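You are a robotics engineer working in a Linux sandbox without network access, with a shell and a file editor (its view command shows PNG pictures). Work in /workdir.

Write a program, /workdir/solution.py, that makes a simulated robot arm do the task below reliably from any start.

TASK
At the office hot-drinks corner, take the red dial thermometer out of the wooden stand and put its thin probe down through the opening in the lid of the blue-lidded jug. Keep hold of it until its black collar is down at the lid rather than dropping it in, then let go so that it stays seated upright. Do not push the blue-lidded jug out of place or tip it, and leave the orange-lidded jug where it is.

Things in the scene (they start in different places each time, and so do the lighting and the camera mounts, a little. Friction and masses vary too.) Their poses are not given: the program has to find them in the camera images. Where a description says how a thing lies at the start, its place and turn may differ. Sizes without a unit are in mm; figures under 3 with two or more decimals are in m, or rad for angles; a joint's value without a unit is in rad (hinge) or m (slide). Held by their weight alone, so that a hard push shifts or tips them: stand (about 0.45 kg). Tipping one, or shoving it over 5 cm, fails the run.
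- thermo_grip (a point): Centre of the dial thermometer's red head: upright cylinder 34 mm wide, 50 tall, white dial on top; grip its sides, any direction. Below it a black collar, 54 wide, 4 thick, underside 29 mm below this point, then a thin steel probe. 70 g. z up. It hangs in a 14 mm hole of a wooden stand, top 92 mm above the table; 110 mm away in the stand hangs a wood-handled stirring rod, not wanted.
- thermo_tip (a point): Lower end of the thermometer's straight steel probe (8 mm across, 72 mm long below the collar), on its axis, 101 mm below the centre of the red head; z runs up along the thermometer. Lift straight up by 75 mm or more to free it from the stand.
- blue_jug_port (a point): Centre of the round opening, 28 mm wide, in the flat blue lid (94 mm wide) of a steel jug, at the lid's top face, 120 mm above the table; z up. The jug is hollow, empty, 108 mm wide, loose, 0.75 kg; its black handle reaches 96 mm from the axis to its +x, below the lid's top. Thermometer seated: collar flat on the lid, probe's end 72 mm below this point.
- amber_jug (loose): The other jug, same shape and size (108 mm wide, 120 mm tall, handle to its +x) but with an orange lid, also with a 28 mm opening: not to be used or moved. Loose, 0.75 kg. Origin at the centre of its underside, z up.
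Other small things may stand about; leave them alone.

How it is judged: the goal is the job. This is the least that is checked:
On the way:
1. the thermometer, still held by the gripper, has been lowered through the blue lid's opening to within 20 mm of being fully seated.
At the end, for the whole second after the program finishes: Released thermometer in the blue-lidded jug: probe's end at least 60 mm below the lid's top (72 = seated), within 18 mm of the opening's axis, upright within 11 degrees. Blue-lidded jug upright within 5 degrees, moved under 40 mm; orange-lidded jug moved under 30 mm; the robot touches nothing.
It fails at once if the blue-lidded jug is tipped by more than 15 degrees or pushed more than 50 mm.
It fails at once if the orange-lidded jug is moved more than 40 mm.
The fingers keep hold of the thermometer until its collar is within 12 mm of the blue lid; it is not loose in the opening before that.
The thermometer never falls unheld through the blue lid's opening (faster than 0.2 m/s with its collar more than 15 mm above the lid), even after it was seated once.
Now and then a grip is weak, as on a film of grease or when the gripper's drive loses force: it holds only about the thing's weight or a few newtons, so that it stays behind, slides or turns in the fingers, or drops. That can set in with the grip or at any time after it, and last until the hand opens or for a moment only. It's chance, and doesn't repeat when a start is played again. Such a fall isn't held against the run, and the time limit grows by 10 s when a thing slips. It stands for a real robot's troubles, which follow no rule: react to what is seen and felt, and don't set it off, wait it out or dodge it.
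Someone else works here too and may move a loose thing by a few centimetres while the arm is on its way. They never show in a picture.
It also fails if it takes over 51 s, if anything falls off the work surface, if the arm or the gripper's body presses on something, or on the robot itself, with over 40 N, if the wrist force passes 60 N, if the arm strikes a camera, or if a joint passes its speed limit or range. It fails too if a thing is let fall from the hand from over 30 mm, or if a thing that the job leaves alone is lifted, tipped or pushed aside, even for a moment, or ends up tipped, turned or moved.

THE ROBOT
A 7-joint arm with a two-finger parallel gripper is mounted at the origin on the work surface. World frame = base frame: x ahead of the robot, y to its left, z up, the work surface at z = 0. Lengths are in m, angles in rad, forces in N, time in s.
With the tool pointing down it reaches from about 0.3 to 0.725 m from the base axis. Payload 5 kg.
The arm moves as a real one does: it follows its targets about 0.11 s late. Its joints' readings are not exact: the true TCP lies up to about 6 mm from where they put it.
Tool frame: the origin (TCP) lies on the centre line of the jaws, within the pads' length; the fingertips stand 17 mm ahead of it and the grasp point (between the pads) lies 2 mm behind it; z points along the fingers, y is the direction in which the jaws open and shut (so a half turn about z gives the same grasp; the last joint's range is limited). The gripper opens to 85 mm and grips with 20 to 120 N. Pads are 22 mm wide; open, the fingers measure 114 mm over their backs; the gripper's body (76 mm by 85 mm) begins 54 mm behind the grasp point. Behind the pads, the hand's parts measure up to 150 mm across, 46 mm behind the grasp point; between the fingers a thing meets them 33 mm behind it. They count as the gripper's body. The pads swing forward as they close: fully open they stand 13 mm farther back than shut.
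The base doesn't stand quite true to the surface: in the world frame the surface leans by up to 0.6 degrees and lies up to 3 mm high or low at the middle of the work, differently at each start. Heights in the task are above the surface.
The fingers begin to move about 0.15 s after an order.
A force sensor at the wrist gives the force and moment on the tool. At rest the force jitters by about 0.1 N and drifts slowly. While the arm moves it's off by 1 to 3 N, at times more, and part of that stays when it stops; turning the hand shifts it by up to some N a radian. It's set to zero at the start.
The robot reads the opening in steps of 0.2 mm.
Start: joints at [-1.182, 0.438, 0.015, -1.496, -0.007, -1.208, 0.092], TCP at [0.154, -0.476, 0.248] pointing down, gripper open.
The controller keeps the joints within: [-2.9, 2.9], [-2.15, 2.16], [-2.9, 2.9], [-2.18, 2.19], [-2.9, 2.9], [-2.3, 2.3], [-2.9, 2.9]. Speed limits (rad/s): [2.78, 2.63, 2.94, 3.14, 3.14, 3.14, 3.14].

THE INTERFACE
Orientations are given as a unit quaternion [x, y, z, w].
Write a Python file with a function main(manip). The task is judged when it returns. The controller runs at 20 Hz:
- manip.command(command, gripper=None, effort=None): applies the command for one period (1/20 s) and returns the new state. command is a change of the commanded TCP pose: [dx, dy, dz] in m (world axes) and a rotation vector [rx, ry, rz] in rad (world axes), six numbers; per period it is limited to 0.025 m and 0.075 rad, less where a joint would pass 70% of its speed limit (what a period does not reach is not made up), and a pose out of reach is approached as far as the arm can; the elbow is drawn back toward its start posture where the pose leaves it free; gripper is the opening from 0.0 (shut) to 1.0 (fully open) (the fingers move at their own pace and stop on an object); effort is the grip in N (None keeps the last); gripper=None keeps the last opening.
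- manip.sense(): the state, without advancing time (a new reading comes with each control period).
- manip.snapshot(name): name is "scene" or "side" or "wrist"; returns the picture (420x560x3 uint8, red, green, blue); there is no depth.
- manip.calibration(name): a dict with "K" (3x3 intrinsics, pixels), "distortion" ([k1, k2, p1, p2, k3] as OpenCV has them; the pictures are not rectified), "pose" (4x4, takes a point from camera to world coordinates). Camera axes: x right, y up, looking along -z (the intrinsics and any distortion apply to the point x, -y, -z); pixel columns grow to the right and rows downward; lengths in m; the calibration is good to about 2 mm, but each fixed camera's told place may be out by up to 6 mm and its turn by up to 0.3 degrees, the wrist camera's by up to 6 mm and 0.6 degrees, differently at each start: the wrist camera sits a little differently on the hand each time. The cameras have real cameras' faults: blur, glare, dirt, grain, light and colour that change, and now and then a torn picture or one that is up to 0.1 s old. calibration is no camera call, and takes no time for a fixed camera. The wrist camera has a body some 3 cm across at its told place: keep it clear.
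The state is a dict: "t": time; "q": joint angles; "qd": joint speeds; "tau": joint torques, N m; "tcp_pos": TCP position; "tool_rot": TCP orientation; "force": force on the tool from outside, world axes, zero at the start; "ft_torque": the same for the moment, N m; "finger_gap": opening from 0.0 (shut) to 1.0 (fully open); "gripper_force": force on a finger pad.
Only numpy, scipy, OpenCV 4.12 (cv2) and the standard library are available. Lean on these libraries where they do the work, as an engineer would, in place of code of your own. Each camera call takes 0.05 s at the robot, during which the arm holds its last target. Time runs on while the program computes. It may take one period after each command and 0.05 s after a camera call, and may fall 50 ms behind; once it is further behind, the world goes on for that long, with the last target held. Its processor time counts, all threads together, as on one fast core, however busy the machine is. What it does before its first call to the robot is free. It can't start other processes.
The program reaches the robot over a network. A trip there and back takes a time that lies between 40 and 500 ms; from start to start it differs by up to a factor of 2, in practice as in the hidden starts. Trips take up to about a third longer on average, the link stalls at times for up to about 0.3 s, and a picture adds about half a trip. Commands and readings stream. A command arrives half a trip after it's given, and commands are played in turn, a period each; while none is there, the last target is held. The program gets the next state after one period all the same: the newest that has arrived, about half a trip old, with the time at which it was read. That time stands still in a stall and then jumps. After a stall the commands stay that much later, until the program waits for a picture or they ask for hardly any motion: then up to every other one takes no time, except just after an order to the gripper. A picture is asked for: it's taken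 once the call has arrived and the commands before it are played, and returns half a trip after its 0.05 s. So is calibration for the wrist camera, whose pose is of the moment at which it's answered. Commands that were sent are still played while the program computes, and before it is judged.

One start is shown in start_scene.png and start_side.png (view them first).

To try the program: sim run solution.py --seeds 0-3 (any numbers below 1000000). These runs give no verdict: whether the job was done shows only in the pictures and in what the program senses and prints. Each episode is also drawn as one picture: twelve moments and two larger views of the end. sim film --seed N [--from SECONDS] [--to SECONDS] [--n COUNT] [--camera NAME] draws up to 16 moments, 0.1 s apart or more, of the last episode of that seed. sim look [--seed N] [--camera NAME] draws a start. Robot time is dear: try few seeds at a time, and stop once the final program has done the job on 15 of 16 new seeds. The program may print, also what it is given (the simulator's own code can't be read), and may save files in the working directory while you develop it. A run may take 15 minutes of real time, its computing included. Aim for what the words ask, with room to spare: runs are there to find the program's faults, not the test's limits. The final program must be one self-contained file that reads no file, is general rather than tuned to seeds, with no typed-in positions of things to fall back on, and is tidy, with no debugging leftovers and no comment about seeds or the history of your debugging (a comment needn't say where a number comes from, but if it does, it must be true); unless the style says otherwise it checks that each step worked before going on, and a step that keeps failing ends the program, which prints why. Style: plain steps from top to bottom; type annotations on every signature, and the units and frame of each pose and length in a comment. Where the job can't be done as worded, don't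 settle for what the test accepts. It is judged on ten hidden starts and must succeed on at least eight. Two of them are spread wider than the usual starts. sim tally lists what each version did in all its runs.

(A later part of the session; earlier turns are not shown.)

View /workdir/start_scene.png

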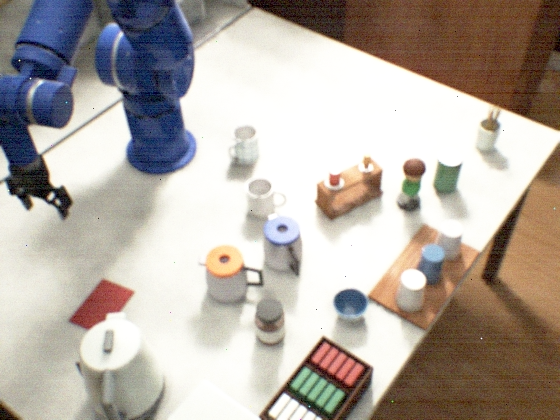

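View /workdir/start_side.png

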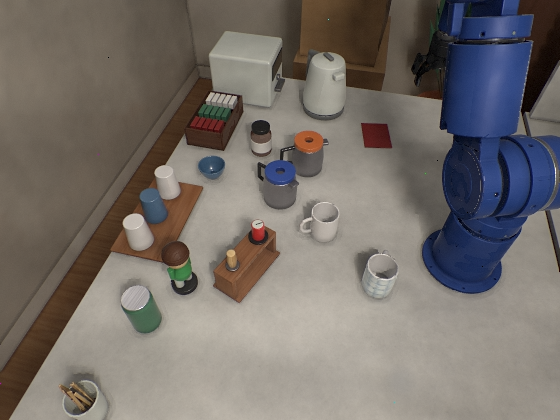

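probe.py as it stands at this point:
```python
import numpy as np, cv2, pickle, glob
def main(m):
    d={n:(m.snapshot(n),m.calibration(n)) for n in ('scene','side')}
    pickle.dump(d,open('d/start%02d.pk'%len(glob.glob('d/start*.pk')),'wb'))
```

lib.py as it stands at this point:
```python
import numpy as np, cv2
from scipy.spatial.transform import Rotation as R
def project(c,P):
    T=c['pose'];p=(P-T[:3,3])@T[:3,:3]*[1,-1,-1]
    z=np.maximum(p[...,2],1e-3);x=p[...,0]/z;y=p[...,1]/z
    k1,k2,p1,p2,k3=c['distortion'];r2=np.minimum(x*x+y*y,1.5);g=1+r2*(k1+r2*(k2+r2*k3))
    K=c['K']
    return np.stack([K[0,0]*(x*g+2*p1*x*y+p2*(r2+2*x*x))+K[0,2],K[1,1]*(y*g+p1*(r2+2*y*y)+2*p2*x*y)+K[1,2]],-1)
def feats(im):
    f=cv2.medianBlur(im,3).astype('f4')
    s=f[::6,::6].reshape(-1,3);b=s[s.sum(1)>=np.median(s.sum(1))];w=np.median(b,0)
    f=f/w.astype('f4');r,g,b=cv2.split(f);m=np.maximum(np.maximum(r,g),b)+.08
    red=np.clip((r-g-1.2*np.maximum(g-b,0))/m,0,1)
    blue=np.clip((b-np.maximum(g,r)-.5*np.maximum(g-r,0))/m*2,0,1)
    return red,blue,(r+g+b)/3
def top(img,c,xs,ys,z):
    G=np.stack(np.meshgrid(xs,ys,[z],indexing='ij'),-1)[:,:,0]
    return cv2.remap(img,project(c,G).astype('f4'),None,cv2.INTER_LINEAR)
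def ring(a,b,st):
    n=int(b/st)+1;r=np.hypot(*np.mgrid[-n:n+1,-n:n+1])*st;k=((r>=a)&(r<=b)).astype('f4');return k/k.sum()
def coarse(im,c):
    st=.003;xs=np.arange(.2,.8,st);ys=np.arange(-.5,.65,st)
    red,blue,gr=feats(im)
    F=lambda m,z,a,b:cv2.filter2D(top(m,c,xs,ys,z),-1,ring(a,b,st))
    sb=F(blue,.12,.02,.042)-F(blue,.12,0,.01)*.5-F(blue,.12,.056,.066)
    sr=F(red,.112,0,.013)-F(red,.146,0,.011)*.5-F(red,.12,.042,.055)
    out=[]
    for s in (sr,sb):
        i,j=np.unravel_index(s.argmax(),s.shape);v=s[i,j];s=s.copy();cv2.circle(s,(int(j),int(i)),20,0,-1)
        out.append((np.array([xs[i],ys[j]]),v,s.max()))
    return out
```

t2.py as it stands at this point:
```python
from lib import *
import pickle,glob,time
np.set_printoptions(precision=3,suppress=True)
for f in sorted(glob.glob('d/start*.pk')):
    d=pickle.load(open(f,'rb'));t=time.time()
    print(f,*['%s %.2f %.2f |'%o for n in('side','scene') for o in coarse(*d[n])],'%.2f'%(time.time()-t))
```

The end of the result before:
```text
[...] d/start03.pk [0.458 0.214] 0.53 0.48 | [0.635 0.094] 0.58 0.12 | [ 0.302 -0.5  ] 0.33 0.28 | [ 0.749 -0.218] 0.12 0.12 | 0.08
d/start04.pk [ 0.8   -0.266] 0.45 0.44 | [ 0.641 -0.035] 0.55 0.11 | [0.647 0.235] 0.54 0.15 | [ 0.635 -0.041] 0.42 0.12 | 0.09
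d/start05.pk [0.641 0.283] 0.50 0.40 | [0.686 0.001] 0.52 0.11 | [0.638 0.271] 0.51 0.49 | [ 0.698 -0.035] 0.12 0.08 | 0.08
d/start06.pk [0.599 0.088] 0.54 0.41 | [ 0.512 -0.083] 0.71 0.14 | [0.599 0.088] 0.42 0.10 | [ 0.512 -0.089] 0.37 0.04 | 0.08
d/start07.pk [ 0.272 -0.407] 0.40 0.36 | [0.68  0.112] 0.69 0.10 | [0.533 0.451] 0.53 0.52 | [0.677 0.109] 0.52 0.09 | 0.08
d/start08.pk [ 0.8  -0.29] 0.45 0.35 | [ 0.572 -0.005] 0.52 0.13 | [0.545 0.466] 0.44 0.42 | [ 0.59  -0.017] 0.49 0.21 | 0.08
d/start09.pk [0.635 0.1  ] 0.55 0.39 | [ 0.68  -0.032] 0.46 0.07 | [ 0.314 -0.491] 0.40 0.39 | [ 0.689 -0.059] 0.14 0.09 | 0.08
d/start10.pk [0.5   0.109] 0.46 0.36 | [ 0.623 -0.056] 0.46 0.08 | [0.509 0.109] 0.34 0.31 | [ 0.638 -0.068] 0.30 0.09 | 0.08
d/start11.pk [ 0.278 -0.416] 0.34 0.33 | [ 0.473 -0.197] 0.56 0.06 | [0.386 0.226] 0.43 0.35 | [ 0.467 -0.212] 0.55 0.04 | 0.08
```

```bash
cd /workdir; python3 - <<'E'
s=open('lib.py').read()
s=s[:s.index('def coarse')]
s=s.replace("(r+g+b)/3","np.minimum(np.minimum(g,b),1)")
s+='''
st=.003;xs=np.arange(.2,.8,st);ys=np.arange(-.5,.65,st)
def maps(im,c):
    red,blue,wh=feats(im)
    F=lambda m,z,a,b:cv2.filter2D(top(m,c,xs,ys,z),-1,ring(a,b,st))
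    sb=F(blue,.12,.02,.042)-F(blue,.12,0,.01)*.5-F(blue,.12,.056,.066)
    sr=np.clip(F(red,.112,0,.013)-3*F(red,.12,.04,.06),0,1)*np.clip(F(wh,.146,0,.012)-F(wh,.112,0,.013),0,.5)*2
    return sr,np.clip(sb,0,1)
def peak(s):
    i,j=np.unravel_index(s.argmax(),s.shape);v=s[i,j];s=s.copy();cv2.circle(s,(int(j),int(i)),20,0,-1)
    return (np.array([xs[i],ys[j]]),v,s.max())
'''
open('lib.py','w').write(s)
E
cat > t2.py <<'E'
from lib import *
import pickle,glob,time
np.set_printoptions(precision=3,suppress=True)
for f in sorted(glob.glob('d/start*.pk')):
    d=pickle.load(open(f,'rb'));t=time.time()
    print(f,*['%s %.2f %.2f |'%peak(o) for n in('side','scene') for o in maps(*d[n])],'%.2f'%(time.time()-t))
E
python3 t2.py
```

```text
d/start00.pk [0.614 0.283] 0.53 0.08 | [ 0.671 -0.011] 0.50 0.07 | [ 0.32 -0.5 ] 0.24 0.21 | [ 0.68  -0.026] 0.41 0.07 | 0.11
d/start01.pk [0.494 0.343] 0.48 0.22 | [0.59 0.07] 0.52 0.13 | [0.503 0.31 ] 0.43 0.33 | [0.596 0.052] 0.54 0.14 | 0.09
d/start02.pk [0.515 0.166] 0.57 0.14 | [ 0.401 -0.299] 0.47 0.09 | [ 0.32 -0.5 ] 0.22 0.18 | [ 0.398 -0.317] 0.61 0.06 | 0.09
d/start03.pk [0.458 0.22 ] 0.52 0.07 | [0.635 0.094] 0.58 0.12 | [0.452 0.223] 0.19 0.12 | [ 0.749 -0.218] 0.12 0.12 | 0.09
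d/start04.pk [0.65  0.241] 0.45 0.19 | [ 0.641 -0.035] 0.55 0.11 | [0.65  0.226] 0.52 0.06 | [ 0.635 -0.041] 0.42 0.12 | 0.09
d/start05.pk [0.638 0.286] 0.48 0.05 | [0.686 0.001] 0.52 0.11 | [0.641 0.265] 0.50 0.43 | [ 0.698 -0.035] 0.12 0.08 | 0.08
d/start06.pk [0.596 0.097] 0.52 0.15 | [ 0.512 -0.083] 0.71 0.14 | [0.602 0.082] 0.41 0.07 | [ 0.512 -0.089] 0.37 0.04 | 0.08
d/start07.pk [0.533 0.445] 0.27 0.11 | [0.68  0.112] 0.69 0.10 | [0.536 0.442] 0.49 0.32 | [0.677 0.109] 0.52 0.09 | 0.08
d/start08.pk [0.527 0.481] 0.21 0.08 | [ 0.572 -0.005] 0.52 0.13 | [0.548 0.46 ] 0.41 0.36 | [ 0.59  -0.017] 0.49 0.21 | 0.08
d/start09.pk [0.632 0.103] 0.52 0.06 | [ 0.68  -0.032] 0.46 0.07 | [0.635 0.088] 0.31 0.16 | [ 0.689 -0.059] 0.14 0.09 | 0.09
d/start10.pk [0.497 0.109] 0.39 0.04 | [ 0.623 -0.056] 0.46 0.08 | [0.509 0.106] 0.27 0.14 | [ 0.638 -0.068] 0.30 0.09 | 0.09
d/start11.pk [0.395 0.244] 0.26 0.06 | [ 0.473 -0.197] 0.56 0.06 | [0.389 0.217] 0.40 0.23 | [ 0.467 -0.212] 0.55 0.04 | 0.09
```

```bash
cd /workdir; cp lib.py probe.py; cat >> probe.py <<'E'
import pickle,glob
np.set_printoptions(precision=4,suppress=True)
def main(m):
    log=[];pics=[]
    s=m.sense();P=s['tcp_pos'].copy();Q=R.from_quat(s['tool_rot'])
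    c=m.calibration('side');sr,sb=maps(m.snapshot('side'),c)
    th=peak(sr)[0];jg=peak(sb)[0]
    def cmd(d=np.zeros(6),**k):
        s=m.command(d,**k);log.append((P.copy(),s));return s
    def go(p,yaw,v=.3):
        nonlocal P,Q
        q=R.from_euler('z',yaw)*R.from_euler('x',np.pi);w=(q*Q.inv()).as_rotvec();d=np.array(p)-P
        n=int(max(np.linalg.norm(d)/v,np.linalg.norm(w)/1.,.3)*1.5*20);u=np.linspace(0,1,n+1);u=np.diff(3*u*u-2*u**3)
        for a in u: P=P+d*a;cmd(np.r_[d*a,w*a])
        Q=q
        for i in range(8): s=cmd()
        print('%.2f'%s['t'],s['tcp_pos']-P,s['force'],s['finger_gap'],s['gripper_force'])
    def pic(tag,n='wrist'):
        im=m.snapshot(n);c=m.calibration(n);pics.append((tag,im,c,m.sense()));return im,c
    y=np.arctan2(th[1],th[0]);e=np.array([np.cos(y),np.sin(y)])
    go([*P[:2]+[.1,.05],.33],-1.1)
    go([*(th-.03*e),.30],y);pic('t30')
    go([*(th-.02*e),.22],y);im,c=pic('t22')
    red,blue,wh=feats(im)
    X=np.arange(-.05,.05,.001);F=lambda mm,z,a,b:cv2.filter2D(top(mm,c,th[0]+X,th[1]+X,z),-1,ring(a,b,.001))
    sc=F(wh,.146,.008,.014)-F(wh,.146,.018,.021);i,j=np.unravel_index(sc.argmax(),sc.shape);print(X[i],X[j],sc.max());th=th+[X[i],X[j]]
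    go([*th,.18],y);pic('t18')
    go([*th,.127],y,.1);pic('t13')
    for i in range(25): s=cmd(gripper=0,effort=60)
    pic('grip');go([*th,.26],y,.15);pic('lift');pic('lift','side')
    y=np.arctan2(jg[1],jg[0]);e=np.array([np.cos(y),np.sin(y)])
    go([*(jg-.05*e),.26],y);pic('j5');go([*(jg-.02*e),.26],y);pic('j2');go([*jg,.245],y);pic('j0');pic('j0','side');pic('j0','scene')
    pickle.dump((log,pics),open('d/run%02d.pk'%len(glob.glob('d/run*.pk')),'wb'))
E
sim run probe.py --seeds 4-5; cat > show.py <<'E'
import pickle,sys,cv2,numpy as np
log,pics=pickle.load(open(sys.argv[1],'rb'))
I=[cv2.putText(p[1][...,::-1].copy(),p[0],(5,20),0,.7,(0,255,255),2) for p in pics]
while len(I)%3:I.append(I[0]*0)
cv2.imwrite(sys.argv[2],np.vstack([np.hstack(I[i:i+3]) for i in range(0,len(I),3)]))
E
python3 show.py d/run00.pk m.png; python3 show.py d/run01.pk m2.png
```

View /workdir/m.png

View /workdir/m2.png

```text
seed 4: ran (18.35 s)
  peaks (forces smoothed over 0.04 s; joint_speed as a share of its limit): {'wrist_N': 7.29, 'joint_speed': 0.27}
  printed:
    1.18 [0.0014 0.0004 0.0004] [0.1256 0.0908 0.0218] 0.9993559718969554 0.0
    5.27 [-0.0004  0.0026  0.0018] [0.9247 0.2501 0.0127] 0.9993559718969554 0.0
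    6.52 [-0.0013 -0.0002 -0.0005] [0.8112 0.0596 0.0356] 0.9993559718969554 0.0
    0.012000000000000052 4.163336342344337e-17 0.5088495
    7.56 [-0.0003  0.001  -0.0034] [ 0.8165 -0.0115  0.1934] 0.9993559718969554 0.0
    8.92 [-0.001  -0.0004 -0.0001] [ 0.8243 -0.0554  0.0888] 0.9993559718969554 0.0
    12.28 [0.0005 0.0003 0.0026] [ 0.6889 -0.0503 -0.6459] 0.3819320843091335 59.53118026256561
    14.38 [-0.0003 -0.0008 -0.    ] [ 0.5238  0.0323 -0.5951] 0.3819320843091335 59.623281955718994
    15.46 [-0.0001 -0.0005  0.0007] [ 0.2496 -0.0363 -0.3806] 0.3819320843091335 59.57476794719696
    16.52 [-0.0001 -0.0008 -0.0027] [ 0.5133 -0.3059 -0.3625] 0.3819320843091335 59.561272859573364
seed 5: ran (18.46 s)
  peaks (forces smoothed over 0.04 s; joint_speed as a share of its limit): {'wrist_N': 8.23, 'joint_speed': 0.22}
  printed:
    1.16 [0.0012 0.0008 0.    ] [-0.1079 -0.0463 -0.212 ] 0.9993559718969554 0.0
    5.46 [0.0002 0.0003 0.0019] [-0.0012 -0.3327 -0.698 ] 0.9993559718969554 0.0
    6.55 [-0.0014 -0.0002 -0.0004] [-0.0761 -0.6048 -0.184 ] 0.9993559718969554 0.0
    0.01000000000000005 -0.003999999999999962 0.4463097
    7.61 [-0.0004  0.0015 -0.0034] [-0.187  -0.736  -0.1399] 0.9993559718969554 0.0
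    8.96 [-0.001  -0.0005 -0.0001] [-0.1988 -0.5638  0.2169] 0.9993559718969554 0.0
    12.31 [0.0005 0.0008 0.002 ] [-0.1305 -0.5647 -0.7032] 0.3819320843091335 59.560362696647644
    14.45 [-0.0004 -0.0008  0.0003] [-0.1923 -0.3813 -0.7397] 0.3819320843091335 59.62829232215881
    15.50 [-0.0002 -0.      0.0011] [-0.3647 -0.5957 -0.7357] 0.3819320843091335 59.55984592437744
    16.66 [-0.0001 -0.0008 -0.0034] [-0.2384 -0.4338 -0.5462] 0.3819320843091335 59.54768121242523
seed 4 drawn, picture: /workdir/pics/film_15_4.png
seed 5 drawn, picture: /workdir/pics/film_15_5.png
2 run
```

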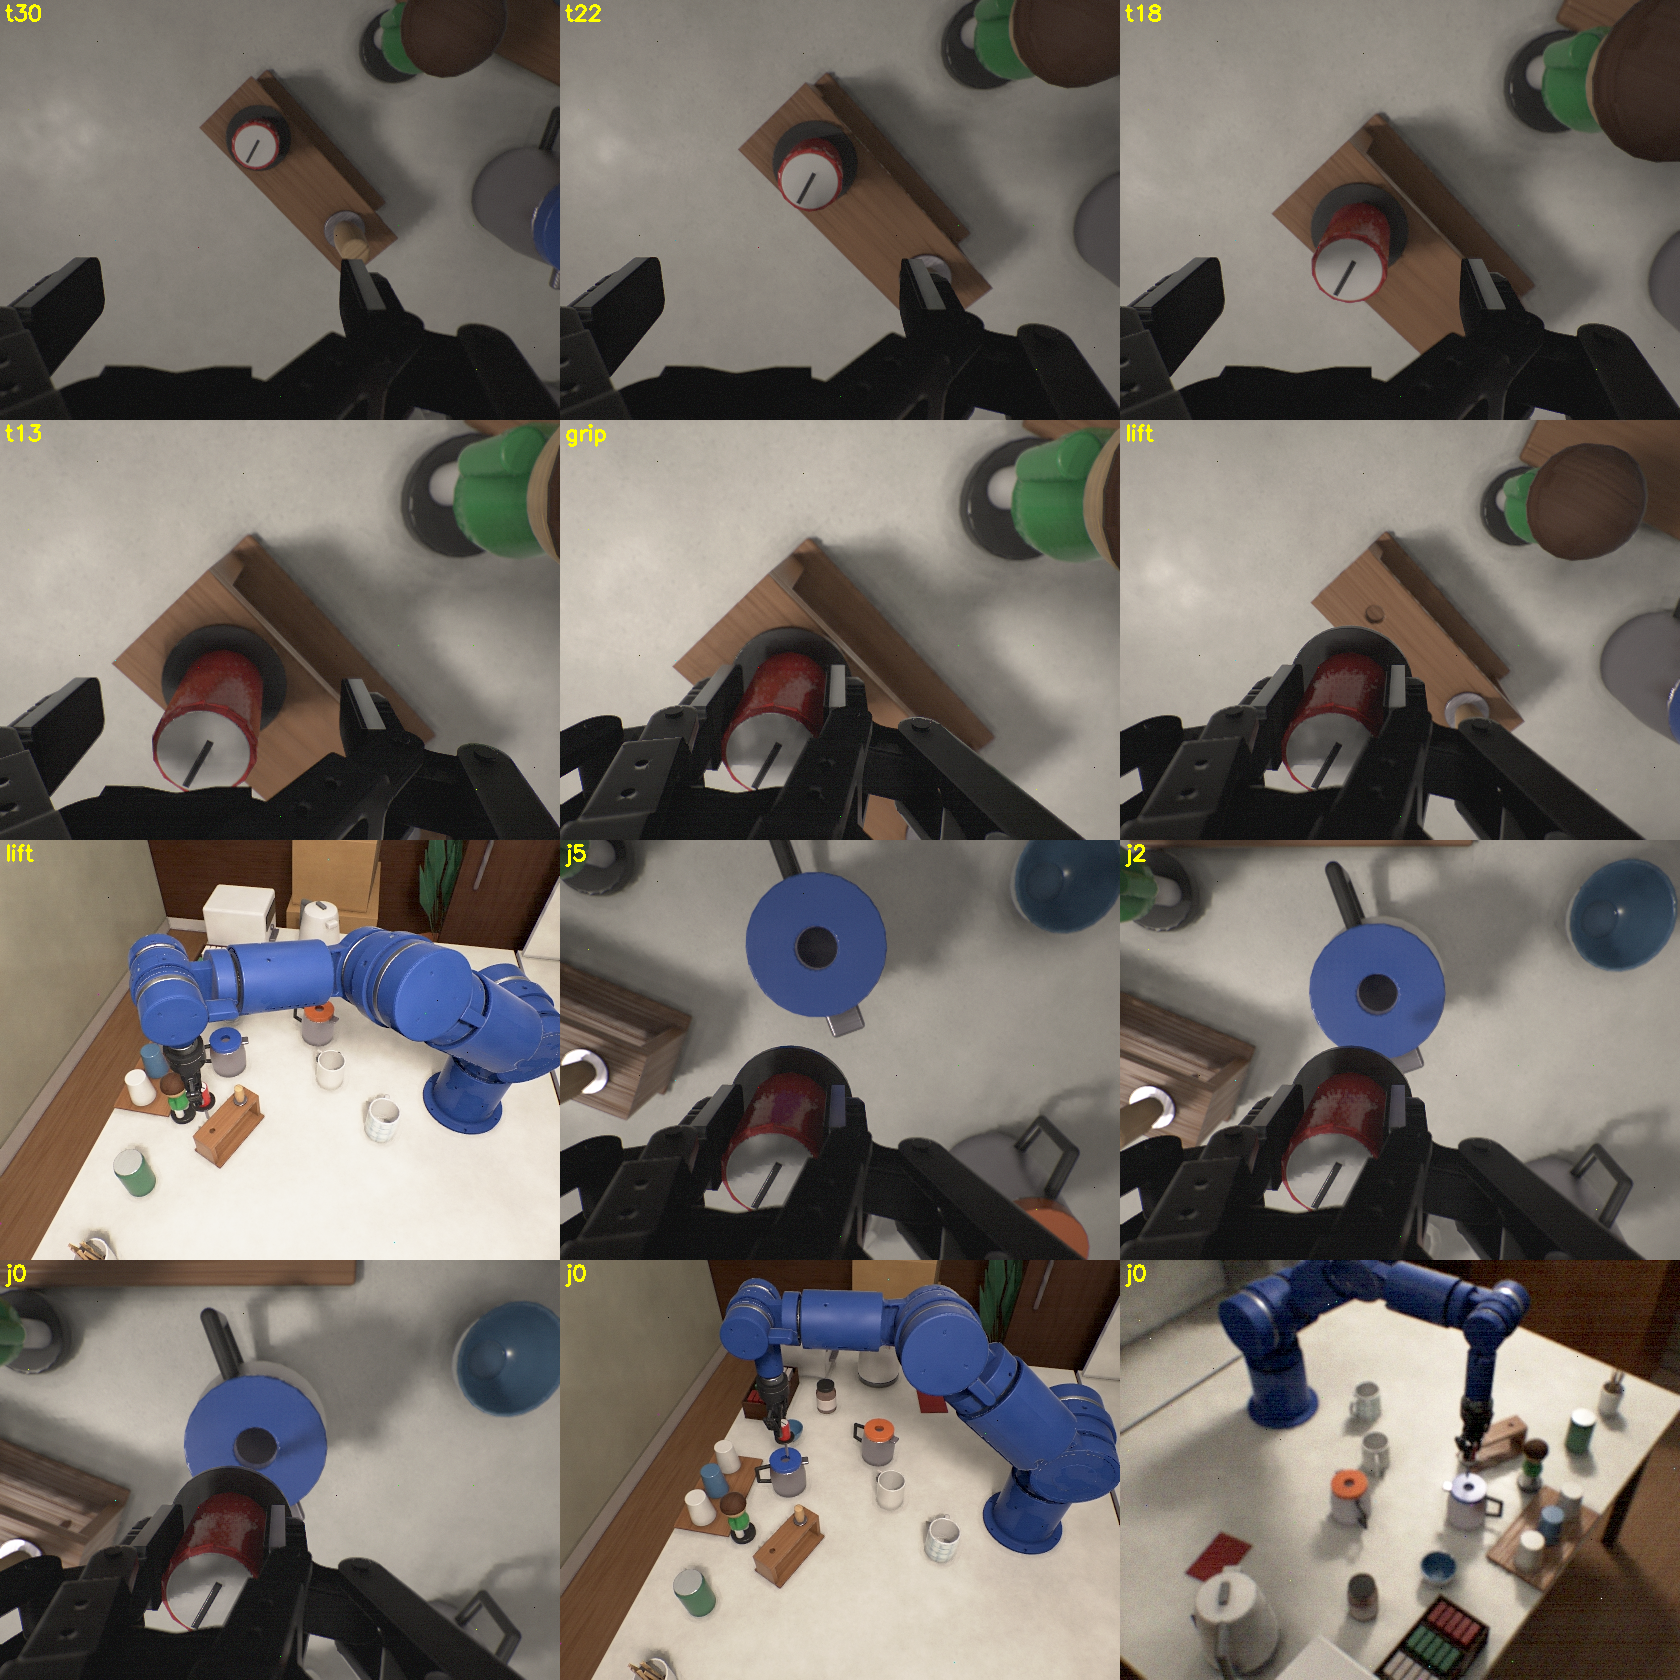

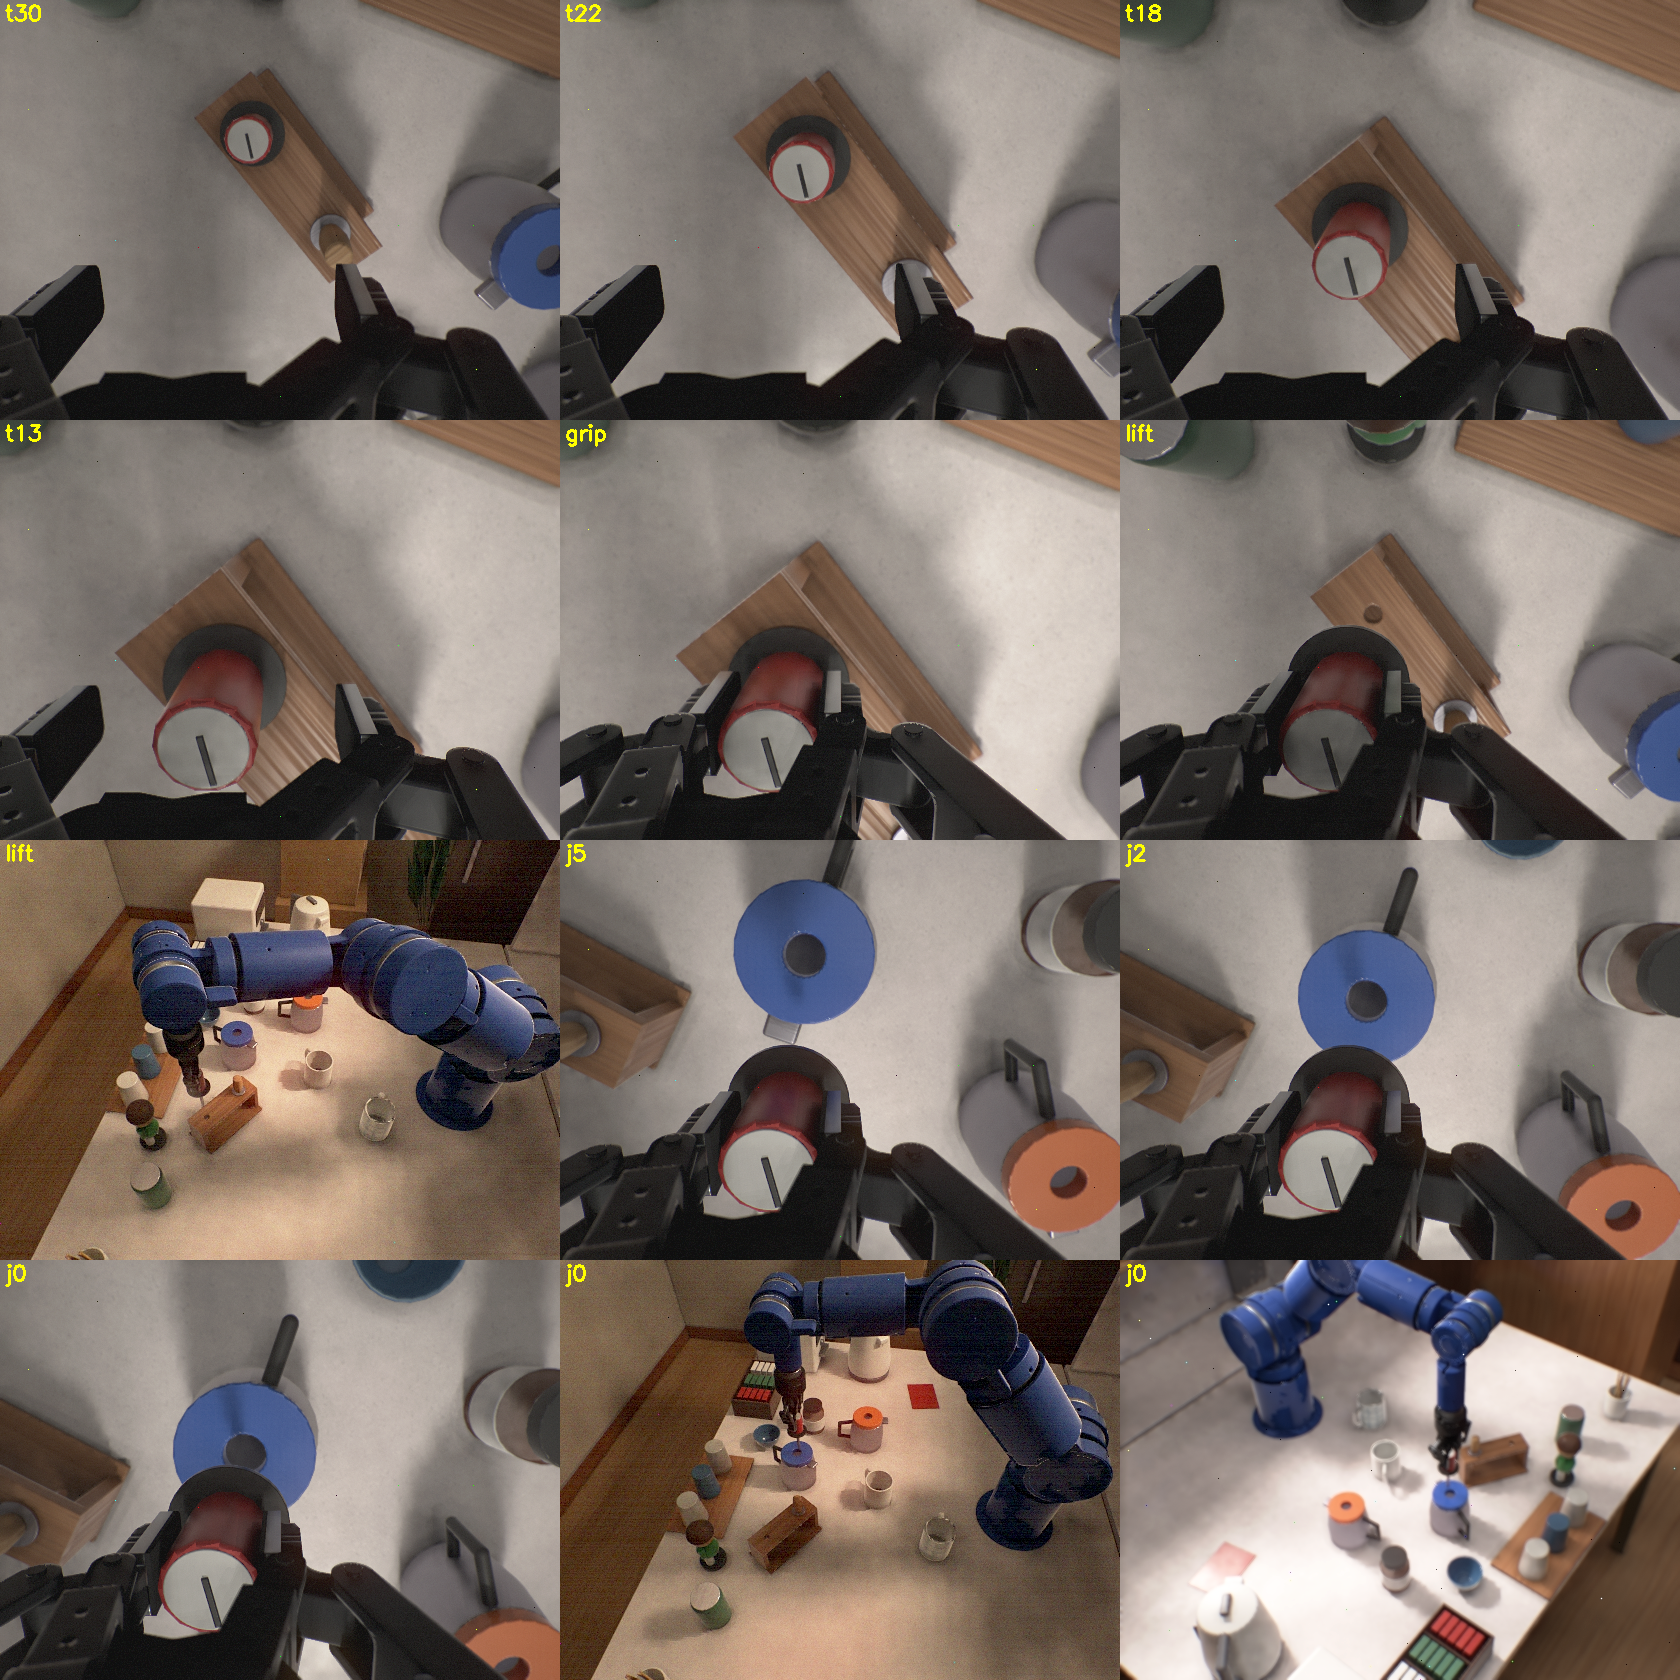

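```bash
cd /workdir; cat > t3.py <<'E'
from lib import *
import pickle
np.set_printoptions(precision=4,suppress=True,linewidth=150)
log,pics=pickle.load(open('d/run00.pk','rb'))
for tag,im,c,s in pics:
    T=np.eye(4);T[:3,:3]=R.from_quat(s['tool_rot']).as_matrix();T[:3,3]=s['tcp_pos']
    print(tag,(np.linalg.inv(T)@c['pose'])[:3,3],s['tcp_pos'],s['q'])
for P,s in log[105:235]: print('%.2f'%s['t'],P[2].round(4),(s['tcp_pos']-P)*1000,s['force'],'%.3f %.1f'%(s['finger_gap'],s['gripper_force']))
def ray(c,u):
    p=cv2.undistortPoints(np.array([[u]],'f8'),c['K'],c['distortion'])[0,0];d=c['pose'][:3,:3]@[p[0],-p[1],-1];return c['pose'][:3,3],d/np.linalg.norm(d)
def tri(rs):
    A=[np.eye(3)-np.outer(d,d) for o,d in rs];return np.linalg.solve(sum(A),sum(a@o for a,(o,d) in zip(A,rs)))
print(tri([ray(pics[5][2],(466,81)),ray(pics[6][2],(173,245))]), tri([ray(pics[0][2],(350,243)),ray(pics[6][2],(239,250))]))
E
python3 t3.py
```

View /workdir/pics/film_15_5.png

```text
t30 [ 0.0714  0.0232 -0.1255] [0.6111 0.2728 0.301 ] [ 0.2879  0.7765  0.5319 -0.7383 -0.3686 -1.6903  0.2184]
t22 [ 0.0713  0.0232 -0.1255] [0.6192 0.2769 0.2207] [ 0.3142  0.8313  0.4168 -0.8674 -0.3062 -1.492   0.2082]
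t18 [ 0.0714  0.0231 -0.1254] [0.6488 0.2822 0.1792] [ 0.3291  0.9513  0.4067 -0.7451 -0.3303 -1.4881  0.1797]
t13 [ 0.0714  0.0233 -0.1255] [0.6466 0.2811 0.127 ] [ 0.3452  0.9902  0.3362 -0.8224 -0.2864 -1.3661  0.1729]
grip [ 0.0714  0.0233 -0.1255] [0.6484 0.2818 0.1278] [ 0.3567  0.9968  0.3097 -0.8057 -0.2647 -1.3662  0.1623]
lift [ 0.0714  0.0233 -0.1256] [0.6478 0.2841 0.2613] [ 0.3701  0.9638  0.4354 -0.4613 -0.3594 -1.7472  0.137 ]
lift [-0.0786 -0.5314 -0.7218] [0.6474 0.2839 0.2606] [ 0.3699  0.9638  0.4357 -0.4634 -0.3597 -1.7472  0.138 ]
j5 [ 0.0714  0.0232 -0.1255] [0.6356 0.0001 0.2605] [-0.0109  0.7304  0.1758 -0.943  -0.1185 -1.4762  0.1316]
j2 [ 0.0714  0.0233 -0.1255] [0.6662 0.0006 0.2617] [-0.0264  0.8132  0.2431 -0.7778 -0.1761 -1.5622  0.1423]
j0 [ 0.0714  0.0233 -0.1254] [0.6866 0.0007 0.2446] [-0.0317  0.8855  0.2858 -0.6828 -0.2197 -1.592   0.1467]
j0 [-0.3282 -0.7347 -0.7369] [0.6868 0.0008 0.2461] [-0.0317  0.8833  0.2862 -0.6828 -0.2198 -1.592   0.1468]
j0 [ 0.5665  0.9785 -1.1582] [0.6868 0.0008 0.2462] [-0.0317  0.8832  0.2862 -0.6828 -0.2198 -1.592   0.1468]
5.40 0.3 [-0.3175  2.1246  2.0616] [ 0.1216 -0.2996 -0.4691] 0.999 0.0
5.46 0.3 [0.2047 0.3447 1.9343] [-0.0012 -0.3327 -0.698 ] 0.999 0.0
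5.74 0.2973 [-0.0208 -0.7865  3.4706] [-0.0438 -0.2803 -0.1239] 0.999 0.0
5.80 0.2899 [-0.9932 -1.0237 10.6416] [-0.0018 -0.8851  0.1573] 0.999 0.0
5.85 0.2793 [-2.4569 -1.2869 21.0783] [ 0.1526 -0.6856  0.7947] 0.999 0.0
5.90 0.2666 [-3.9739 -1.628  32.7115] [-1.5146 -1.4578  2.0118] 0.999 0.0
5.95 0.2534 [-3.2729 -0.7997 41.7037] [-0.8444 -0.5997  2.2873] 0.999 0.0
6.00 0.2407 [-2.9273 -0.7405 45.8688] [ 0.2865 -1.1268  1.1686] 0.999 0.0
6.05 0.2301 [-3.1179 -1.5275 44.8672] [ 0.3123 -1.5275  0.9115] 0.999 0.0
6.10 0.2227 [-3.0868 -2.4347 39.0141] [-0.4067 -0.2785 -0.062 ] 0.999 0.0
6.15 0.22 [-2.5857 -3.0252 28.5875] [-0.1518  0.0037 -0.9071] 0.999 0.0
6.19 0.22 [-2.0445 -3.2457 18.6321] [-0.0899 -1.8139 -1.3061] 0.999 0.0
6.25 0.22 [-1.6952 -3.4073  7.7574] [-0.4646 -0.6583 -1.5687] 0.999 0.0
6.30 0.22 [-1.401  -3.1078  2.2619] [-0.9498 -0.633  -1.7655] 0.999 0.0
6.34 0.22 [-0.9916 -2.457   0.3218] [ 0.2194 -0.7536 -0.8458] 0.999 0.0
6.40 0.22 [-0.7504 -1.3761 -0.1592] [-0.0369 -0.5285 -0.0334] 0.999 0.0
6.45 0.22 [-0.9357 -0.63   -0.2834] [-0.1238 -0.5474 -0.3402] 0.999 0.0
6.50 0.22 [-1.1926 -0.2065 -0.3807] [ 0.2336 -0.5746 -0.2088] 0.999 0.0
6.55 0.22 [-1.419  -0.1795 -0.4457] [-0.0761 -0.6048 -0.184 ] 0.999 0.0
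6.81 0.2186 [-1.2729 -0.9443  2.3097] [-0.1216 -0.6102  0.0608] 0.999 0.0
6.86 0.215 [-3.7609 -1.2255  6.0678] [-0.1288 -0.5444 -0.251 ] 0.999 0.0
6.91 0.2096 [-7.2503 -1.6115 11.5398] [-0.4145 -0.5724 -0.0326] 0.999 0.0
6.96 0.2033 [-10.7018  -1.71    17.5116] [-0.4535 -0.7572  0.0007] 0.999 0.0
7.01 0.1967 [-13.3346  -1.1334  22.4198] [-0.2967 -0.6978  0.8161] 0.999 0.0
7.06 0.1904 [-14.7244  -0.2143  24.8358] [-1.1232  0.1427  1.4601] 0.999 0.0
7.11 0.185 [-13.9408  -0.5046  24.1937] [-1.2842 -0.7978  0.5864] 0.999 0.0
7.16 0.1814 [-11.7747  -1.2294  20.3422] [-1.2254 -0.5489  0.7048] 0.999 0.0
7.21 0.18 [-8.3258 -1.8007 13.7093] [-0.7754  0.1522  0.2446] 0.999 0.0
7.26 0.18 [-4.476  -2.2274  6.3112] [ 0.4244 -1.5488 -0.1115] 0.999 0.0
7.31 0.18 [-1.6225 -2.5785  0.4189] [-0.063  -0.794  -0.8912] 0.999 0.0
7.36 0.18 [-0.2718 -2.4258 -3.2439] [ 0.4118 -0.5707 -0.6593] 0.999 0.0
7.41 0.18 [-0.0787 -1.7759 -4.3794] [ 0.033  -1.0915 -0.704 ] 0.999 0.0
7.46 0.18 [-0.2202 -0.9729 -4.1708] [ 0.0082 -1.0205 -0.1614] 0.999 0.0
7.51 0.18 [-0.4348 -0.1111 -4.0178] [ 0.0173 -0.5075  0.068 ] 0.999 0.0
7.55 0.18 [-0.5035  0.594  -3.8191] [-0.5847 -0.7043  0.1802] 0.999 0.0
7.61 0.18 [-0.4019  1.488  -3.3924] [-0.187  -0.736  -0.1399] 0.999 0.0
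7.86 0.1793 [ 0.9929 -0.1986  0.5555] [-0.0485 -0.965  -0.218 ] 0.999 0.0
7.91 0.1774 [ 0.997  -0.1117  2.8615] [ 0.092  -0.8262 -0.0361] 0.999 0.0
7.96 0.1745 [0.8811 0.1367 5.9553] [-0.1983 -0.6269 -0.1403] 0.999 0.0
8.01 0.1707 [0.6314 0.2953 9.6446] [ 0.0546 -0.4059 -0.1624] 0.999 0.0
8.06 0.1663 [ 0.4315 -0.0108 14.0484] [ 0.1046 -0.1968 -0.0869] 0.999 0.0
8.11 0.1613 [ 1.2224 -0.1829 18.6297] [ 0.1719 -0.9213  0.2718] 0.999 0.0
8.16 0.1561 [ 2.5884  0.0628 22.2188] [ 0.3394 -0.7118  0.5757] 0.999 0.0
8.21 0.1509 [ 2.8413 -0.0841 24.4717] [ 0.0019 -0.5871  0.6445] 0.999 0.0
8.26 0.1457 [ 2.4294 -0.3307 24.9747] [0.5921 0.1661 0.4892] 0.999 0.0
8.30 0.1407 [ 1.9422 -0.4584 24.908 ] [ 0.0897 -0.0005  0.9666] 0.999 0.0
8.36 0.1363 [ 1.2388 -0.4976 21.4334] [ 0.596  -0.3333  0.2287] 0.999 0.0
8.41 0.1325 [ 0.7087 -0.5016 18.2324] [-0.028  -0.155  -1.2253] 0.999 0.0
8.46 0.1296 [ 0.2536 -0.543  14.5485] [ 0.3733 -0.0885 -0.6151] 0.999 0.0
8.50 0.1277 [-0.0509 -0.6071 11.5447] [-0.4695 -0.3411 -0.1496] 0.999 0.0
8.56 0.127 [-0.3506 -0.73    6.5982] [ 0.6948  0.5232 -0.7946] 0.999 0.0
8.61 0.127 [-0.4862 -0.8033  3.1185] [-0.0044 -0.0066 -0.0609] 0.999 0.0
8.66 0.127 [-0.5266 -0.8585  0.9616] [ 0.0474 -0.5095 -0.4571] 0.999 0.0
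8.70 0.127 [-0.4663 -0.8379  0.1355] [ 0.3526 -0.8789 -0.414 ] 0.999 0.0
8.76 0.127 [-0.3719 -0.685  -0.0401] [ 0.1419 -0.6793  0.2544] 0.999 0.0
8.81 0.127 [-0.475  -0.5506 -0.0553] [-0.0728 -0.481   0.0753] 0.999 0.0
8.85 0.127 [-0.6227 -0.4474 -0.0678] [-0.1067 -0.7528  0.1382] 0.999 0.0
8.90 0.127 [-0.8016 -0.4162 -0.0794] [-0.0528 -0.6623  0.1766] 0.999 0.0
8.96 0.127 [-1.0127 -0.4527 -0.0848] [-0.1988 -0.5638  0.2169] 0.999 0.0
9.21 0.127 [-1.0082 -0.7555  0.3339] [-0.2277 -0.4801 -0.0311] 0.999 0.0
9.26 0.127 [-0.6142 -0.6433  0.5344] [-0.0784 -0.6837  0.186 ] 0.999 0.0
9.31 0.127 [-0.4173 -0.481   0.4348] [-0.0969 -0.5664  0.3303] 0.999 0.0
9.36 0.127 [-0.4014 -0.2316  0.1841] [ 0.0639 -0.3158  0.2689] 0.999 0.0
9.41 0.127 [-0.3913 -0.1771 -0.0236] [-0.1837 -0.5418 -0.1085] 0.948 0.0
9.46 0.127 [-0.3356 -0.2877 -0.1029] [-0.1812 -0.431   0.0357] 0.871 0.0
9.51 0.127 [-0.2209 -0.4602 -0.0427] [-0.1651 -0.7902  0.0913] 0.790 0.0
9.56 0.127 [-0.1096 -0.5643  0.0869] [-0.0617 -0.752   0.1414] 0.706 0.0
9.61 0.127 [-0.0292 -0.5523  0.2334] [-0.1052 -0.6998  0.3655] 0.619 0.0
9.66 0.127 [ 0.0138 -0.4548  0.3554] [-0.0709 -0.7498  0.315 ] 0.530 0.0
9.71 0.127 [ 0.0236 -0.2932  0.4474] [ 0.0859 -0.9237  0.2892] 0.439 0.0
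9.76 0.127 [ 0.2393 -0.2151  0.7506] [-0.5908 -0.4816  9.5557] 0.382 59.5
9.81 0.127 [ 0.34   -0.1073  0.8834] [-0.2118 -0.4001 -0.522 ] 0.382 59.4
9.86 0.127 [ 0.2626 -0.0968  0.9474] [-0.0034 -0.4936 -0.5506] 0.382 59.4
9.90 0.127 [ 0.1912 -0.1612  0.9645] [-0.1344 -0.3913 -0.5555] 0.382 59.4
9.96 0.127 [ 0.1356 -0.2241  0.8326] [-0.0242 -0.385   2.1913] 0.382 59.5
10.01 0.127 [ 0.2132 -0.2357  0.7549] [-2.5545 -0.9576  8.8287] 0.382 60.5
10.06 0.127 [ 0.3613 -0.1981  0.7765] [-1.6781 -1.0677  6.6004] 0.382 60.5
10.11 0.127 [ 0.4108 -0.1865  0.7747] [-1.9221 -0.9761  7.4881] 0.382 60.5
10.16 0.127 [ 0.412  -0.1865  0.7757] [-2.0698 -1.0849  7.6984] 0.382 60.5
10.20 0.127 [ 0.4103 -0.1928  0.7758] [-1.8187 -1.0315  6.843 ] 0.382 60.5
10.26 0.127 [ 0.4029 -0.188   0.777 ] [-1.5835 -0.9689  6.6275] 0.382 60.5
10.31 0.127 [ 0.4028 -0.1856  0.7731] [-1.7572 -1.0527  6.8667] 0.382 60.5
10.36 0.127 [ 0.4149 -0.1874  0.7807] [-1.9218 -1.1201  6.9662] 0.382 60.5
10.41 0.127 [ 0.4171 -0.1776  0.7687] [-1.9287 -1.073   7.124 ] 0.382 60.5
10.66 0.1276 [ 0.4315 -0.1709  0.1956] [-2.3942 -1.2512  7.538 ] 0.382 60.5
10.71 0.1292 [ 0.4395 -0.1656 -1.4591] [-1.8968 -0.9638  7.3734] 0.382 60.5
10.75 0.1319 [ 0.4423 -0.1691 -4.1227] [-1.8626 -1.0313  7.3415] 0.382 60.5
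10.80 0.1355 [ 0.5944 -0.0698 -7.6093] [-0.3653 -0.2063 -0.9543] 0.382 59.5
10.86 0.1399 [  1.1978   0.4498 -11.3671] [-0.5232 -0.3084 -1.1704] 0.382 59.5
10.90 0.145 [  1.5943   0.5791 -15.5262] [-0.474  -0.0937 -0.9083] 0.382 59.5
10.96 0.1507 [  0.6714  -0.3401 -19.267 ] [-0.5942  0.7789 -0.6555] 0.382 59.5
11.01 0.157 [ -0.0047  -1.2407 -23.1426] [-0.3825  0.4949 -1.4262] 0.382 59.5
11.05 0.1638 [ -0.2632  -2.0155 -26.7217] [ 0.0416  0.9857 -1.2246] 0.382 59.5
11.11 0.1709 [ -0.1892  -3.2069 -27.1842] [ 0.4026  1.1327 -1.6035] 0.382 59.5
11.15 0.1783 [  0.0458  -3.8525 -28.4408] [ 0.7176  0.2205 -1.5792] 0.382 59.5
11.21 0.1858 [  0.3347  -3.6182 -26.3828] [ 0.2457 -1.0092 -1.3603] 0.382 59.6
11.26 0.1935 [  0.3962  -2.742  -25.7228] [-0.6876  0.2042 -0.8701] 0.382 59.6
11.31 0.2012 [  0.2989  -1.9105 -25.3415] [-0.2885  0.9057 -1.1986] 0.382 59.6
11.36 0.2087 [  0.3765  -1.7394 -25.0847] [ 0.0748 -0.3193 -0.7701] 0.382 59.5
11.40 0.2161 [  0.3923  -1.6954 -26.1195] [-0.451  -0.4182 -1.1477] 0.382 59.5
11.46 0.2232 [  0.3968  -1.6968 -24.4203] [-0.6879 -0.8763 -0.3184] 0.382 59.5
11.50 0.23 [  0.4323  -1.7241 -24.9047] [-0.3907  0.2448 -0.989 ] 0.382 59.5
11.56 0.2363 [  0.5035  -1.7316 -22.5525] [-0.3186 -0.5016 -0.6298] 0.382 59.5
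11.60 0.242 [  0.5575  -1.7031 -22.2832] [-0.0789  0.3288 -0.3092] 0.382 59.5
11.66 0.2471 [  0.6421  -1.6144 -19.2287] [-0.1135 -0.182  -0.2122] 0.382 59.5
11.71 0.2515 [  0.757   -1.4707 -16.6524] [-0.1043 -1.3958 -0.1795] 0.382 59.5
11.76 0.2551 [  0.9152  -1.3012 -13.4101] [-0.5769 -1.1595 -1.167 ] 0.382 59.5
11.81 0.2578 [ 1.1087 -1.1008 -9.5879] [-0.7578 -0.9996 -0.5105] 0.382 59.5
11.86 0.2594 [ 1.3033 -0.8477 -5.3223] [-0.3398 -1.674   0.0888] 0.382 59.5
11.91 0.26 [ 1.4836 -0.5547 -0.7639] [ 0.1299 -1.2964 -0.2379] 0.382 59.5
11.96 0.26 [ 1.639  -0.4237  3.2518] [-0.3911 -0.6731  0.4096] 0.382 59.5
12.01 0.26 [ 1.6136 -0.1526  5.3388] [ 0.0796 -0.6686  0.2829] 0.382 59.5
12.06 0.26 [1.2835 0.2684 5.4112] [ 0.1821 -0.3141 -0.2703] 0.382 59.5
12.11 0.26 [0.7123 0.589  4.2743] [ 0.3192 -0.3537 -0.5761] 0.382 59.5
12.16 0.26 [0.4668 0.6374 3.2292] [-0.1123 -0.6797 -0.4866] 0.382 59.5
12.21 0.26 [0.4251 0.5832 2.4839] [ 0.1352 -0.7027 -0.4032] 0.382 59.5
12.26 0.26 [0.4463 0.59   2.0672] [ 0.0412 -0.5635 -0.5563] 0.382 59.6
12.31 0.26 [0.4722 0.7703 1.9586] [-0.1305 -0.5647 -0.7032] 0.382 59.6
12.70 0.26 [-0.4644  2.5073  0.543 ] [-0.1198 -0.5855 -0.5983] 0.382 59.6
12.75 0.26 [-0.1479  5.0619  0.5146] [ 0.032  -0.4693 -0.4925] 0.382 59.6
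12.80 0.26 [0.021  9.2543 0.1444] [ 0.2543 -0.4117  0.188 ] 0.382 59.6
12.85 0.26 [-0.5681 14.2791 -1.5601] [0.6656 0.064  0.3888] 0.382 59.5
12.90 0.26 [-1.9688 20.8732 -4.7776] [-0.6081 -0.2815 -1.3334] 0.382 59.5
12.95 0.26 [-2.7725 28.7103 -7.8872] [-0.1145  0.3391 -1.5965] 0.382 59.5
13.00 0.26 [-3.2748 34.5058 -9.6231] [-1.2649  0.3512 -1.5484] 0.382 59.5
13.05 0.26 [-3.2902 38.379  -9.8964] [-0.5736  0.7279 -1.5043] 0.382 59.5
13.10 0.26 [-2.901  41.0811 -9.1707] [-0.4981  1.5155 -1.6923] 0.382 59.5
13.15 0.26 [-2.3869 43.2136 -8.0244] [-0.7236  1.1976 -1.6855] 0.382 59.5
13.19 0.26 [-1.9118 47.2004 -7.088 ] [-1.0074  0.3344 -1.9266] 0.382 59.5
13.25 0.26 [-1.6642 46.8661 -6.1174] [-0.426   1.3683 -1.0729] 0.382 59.5
[0.7731 0.1899 0.1306] [0.6005 0.1781 0.1308]
```

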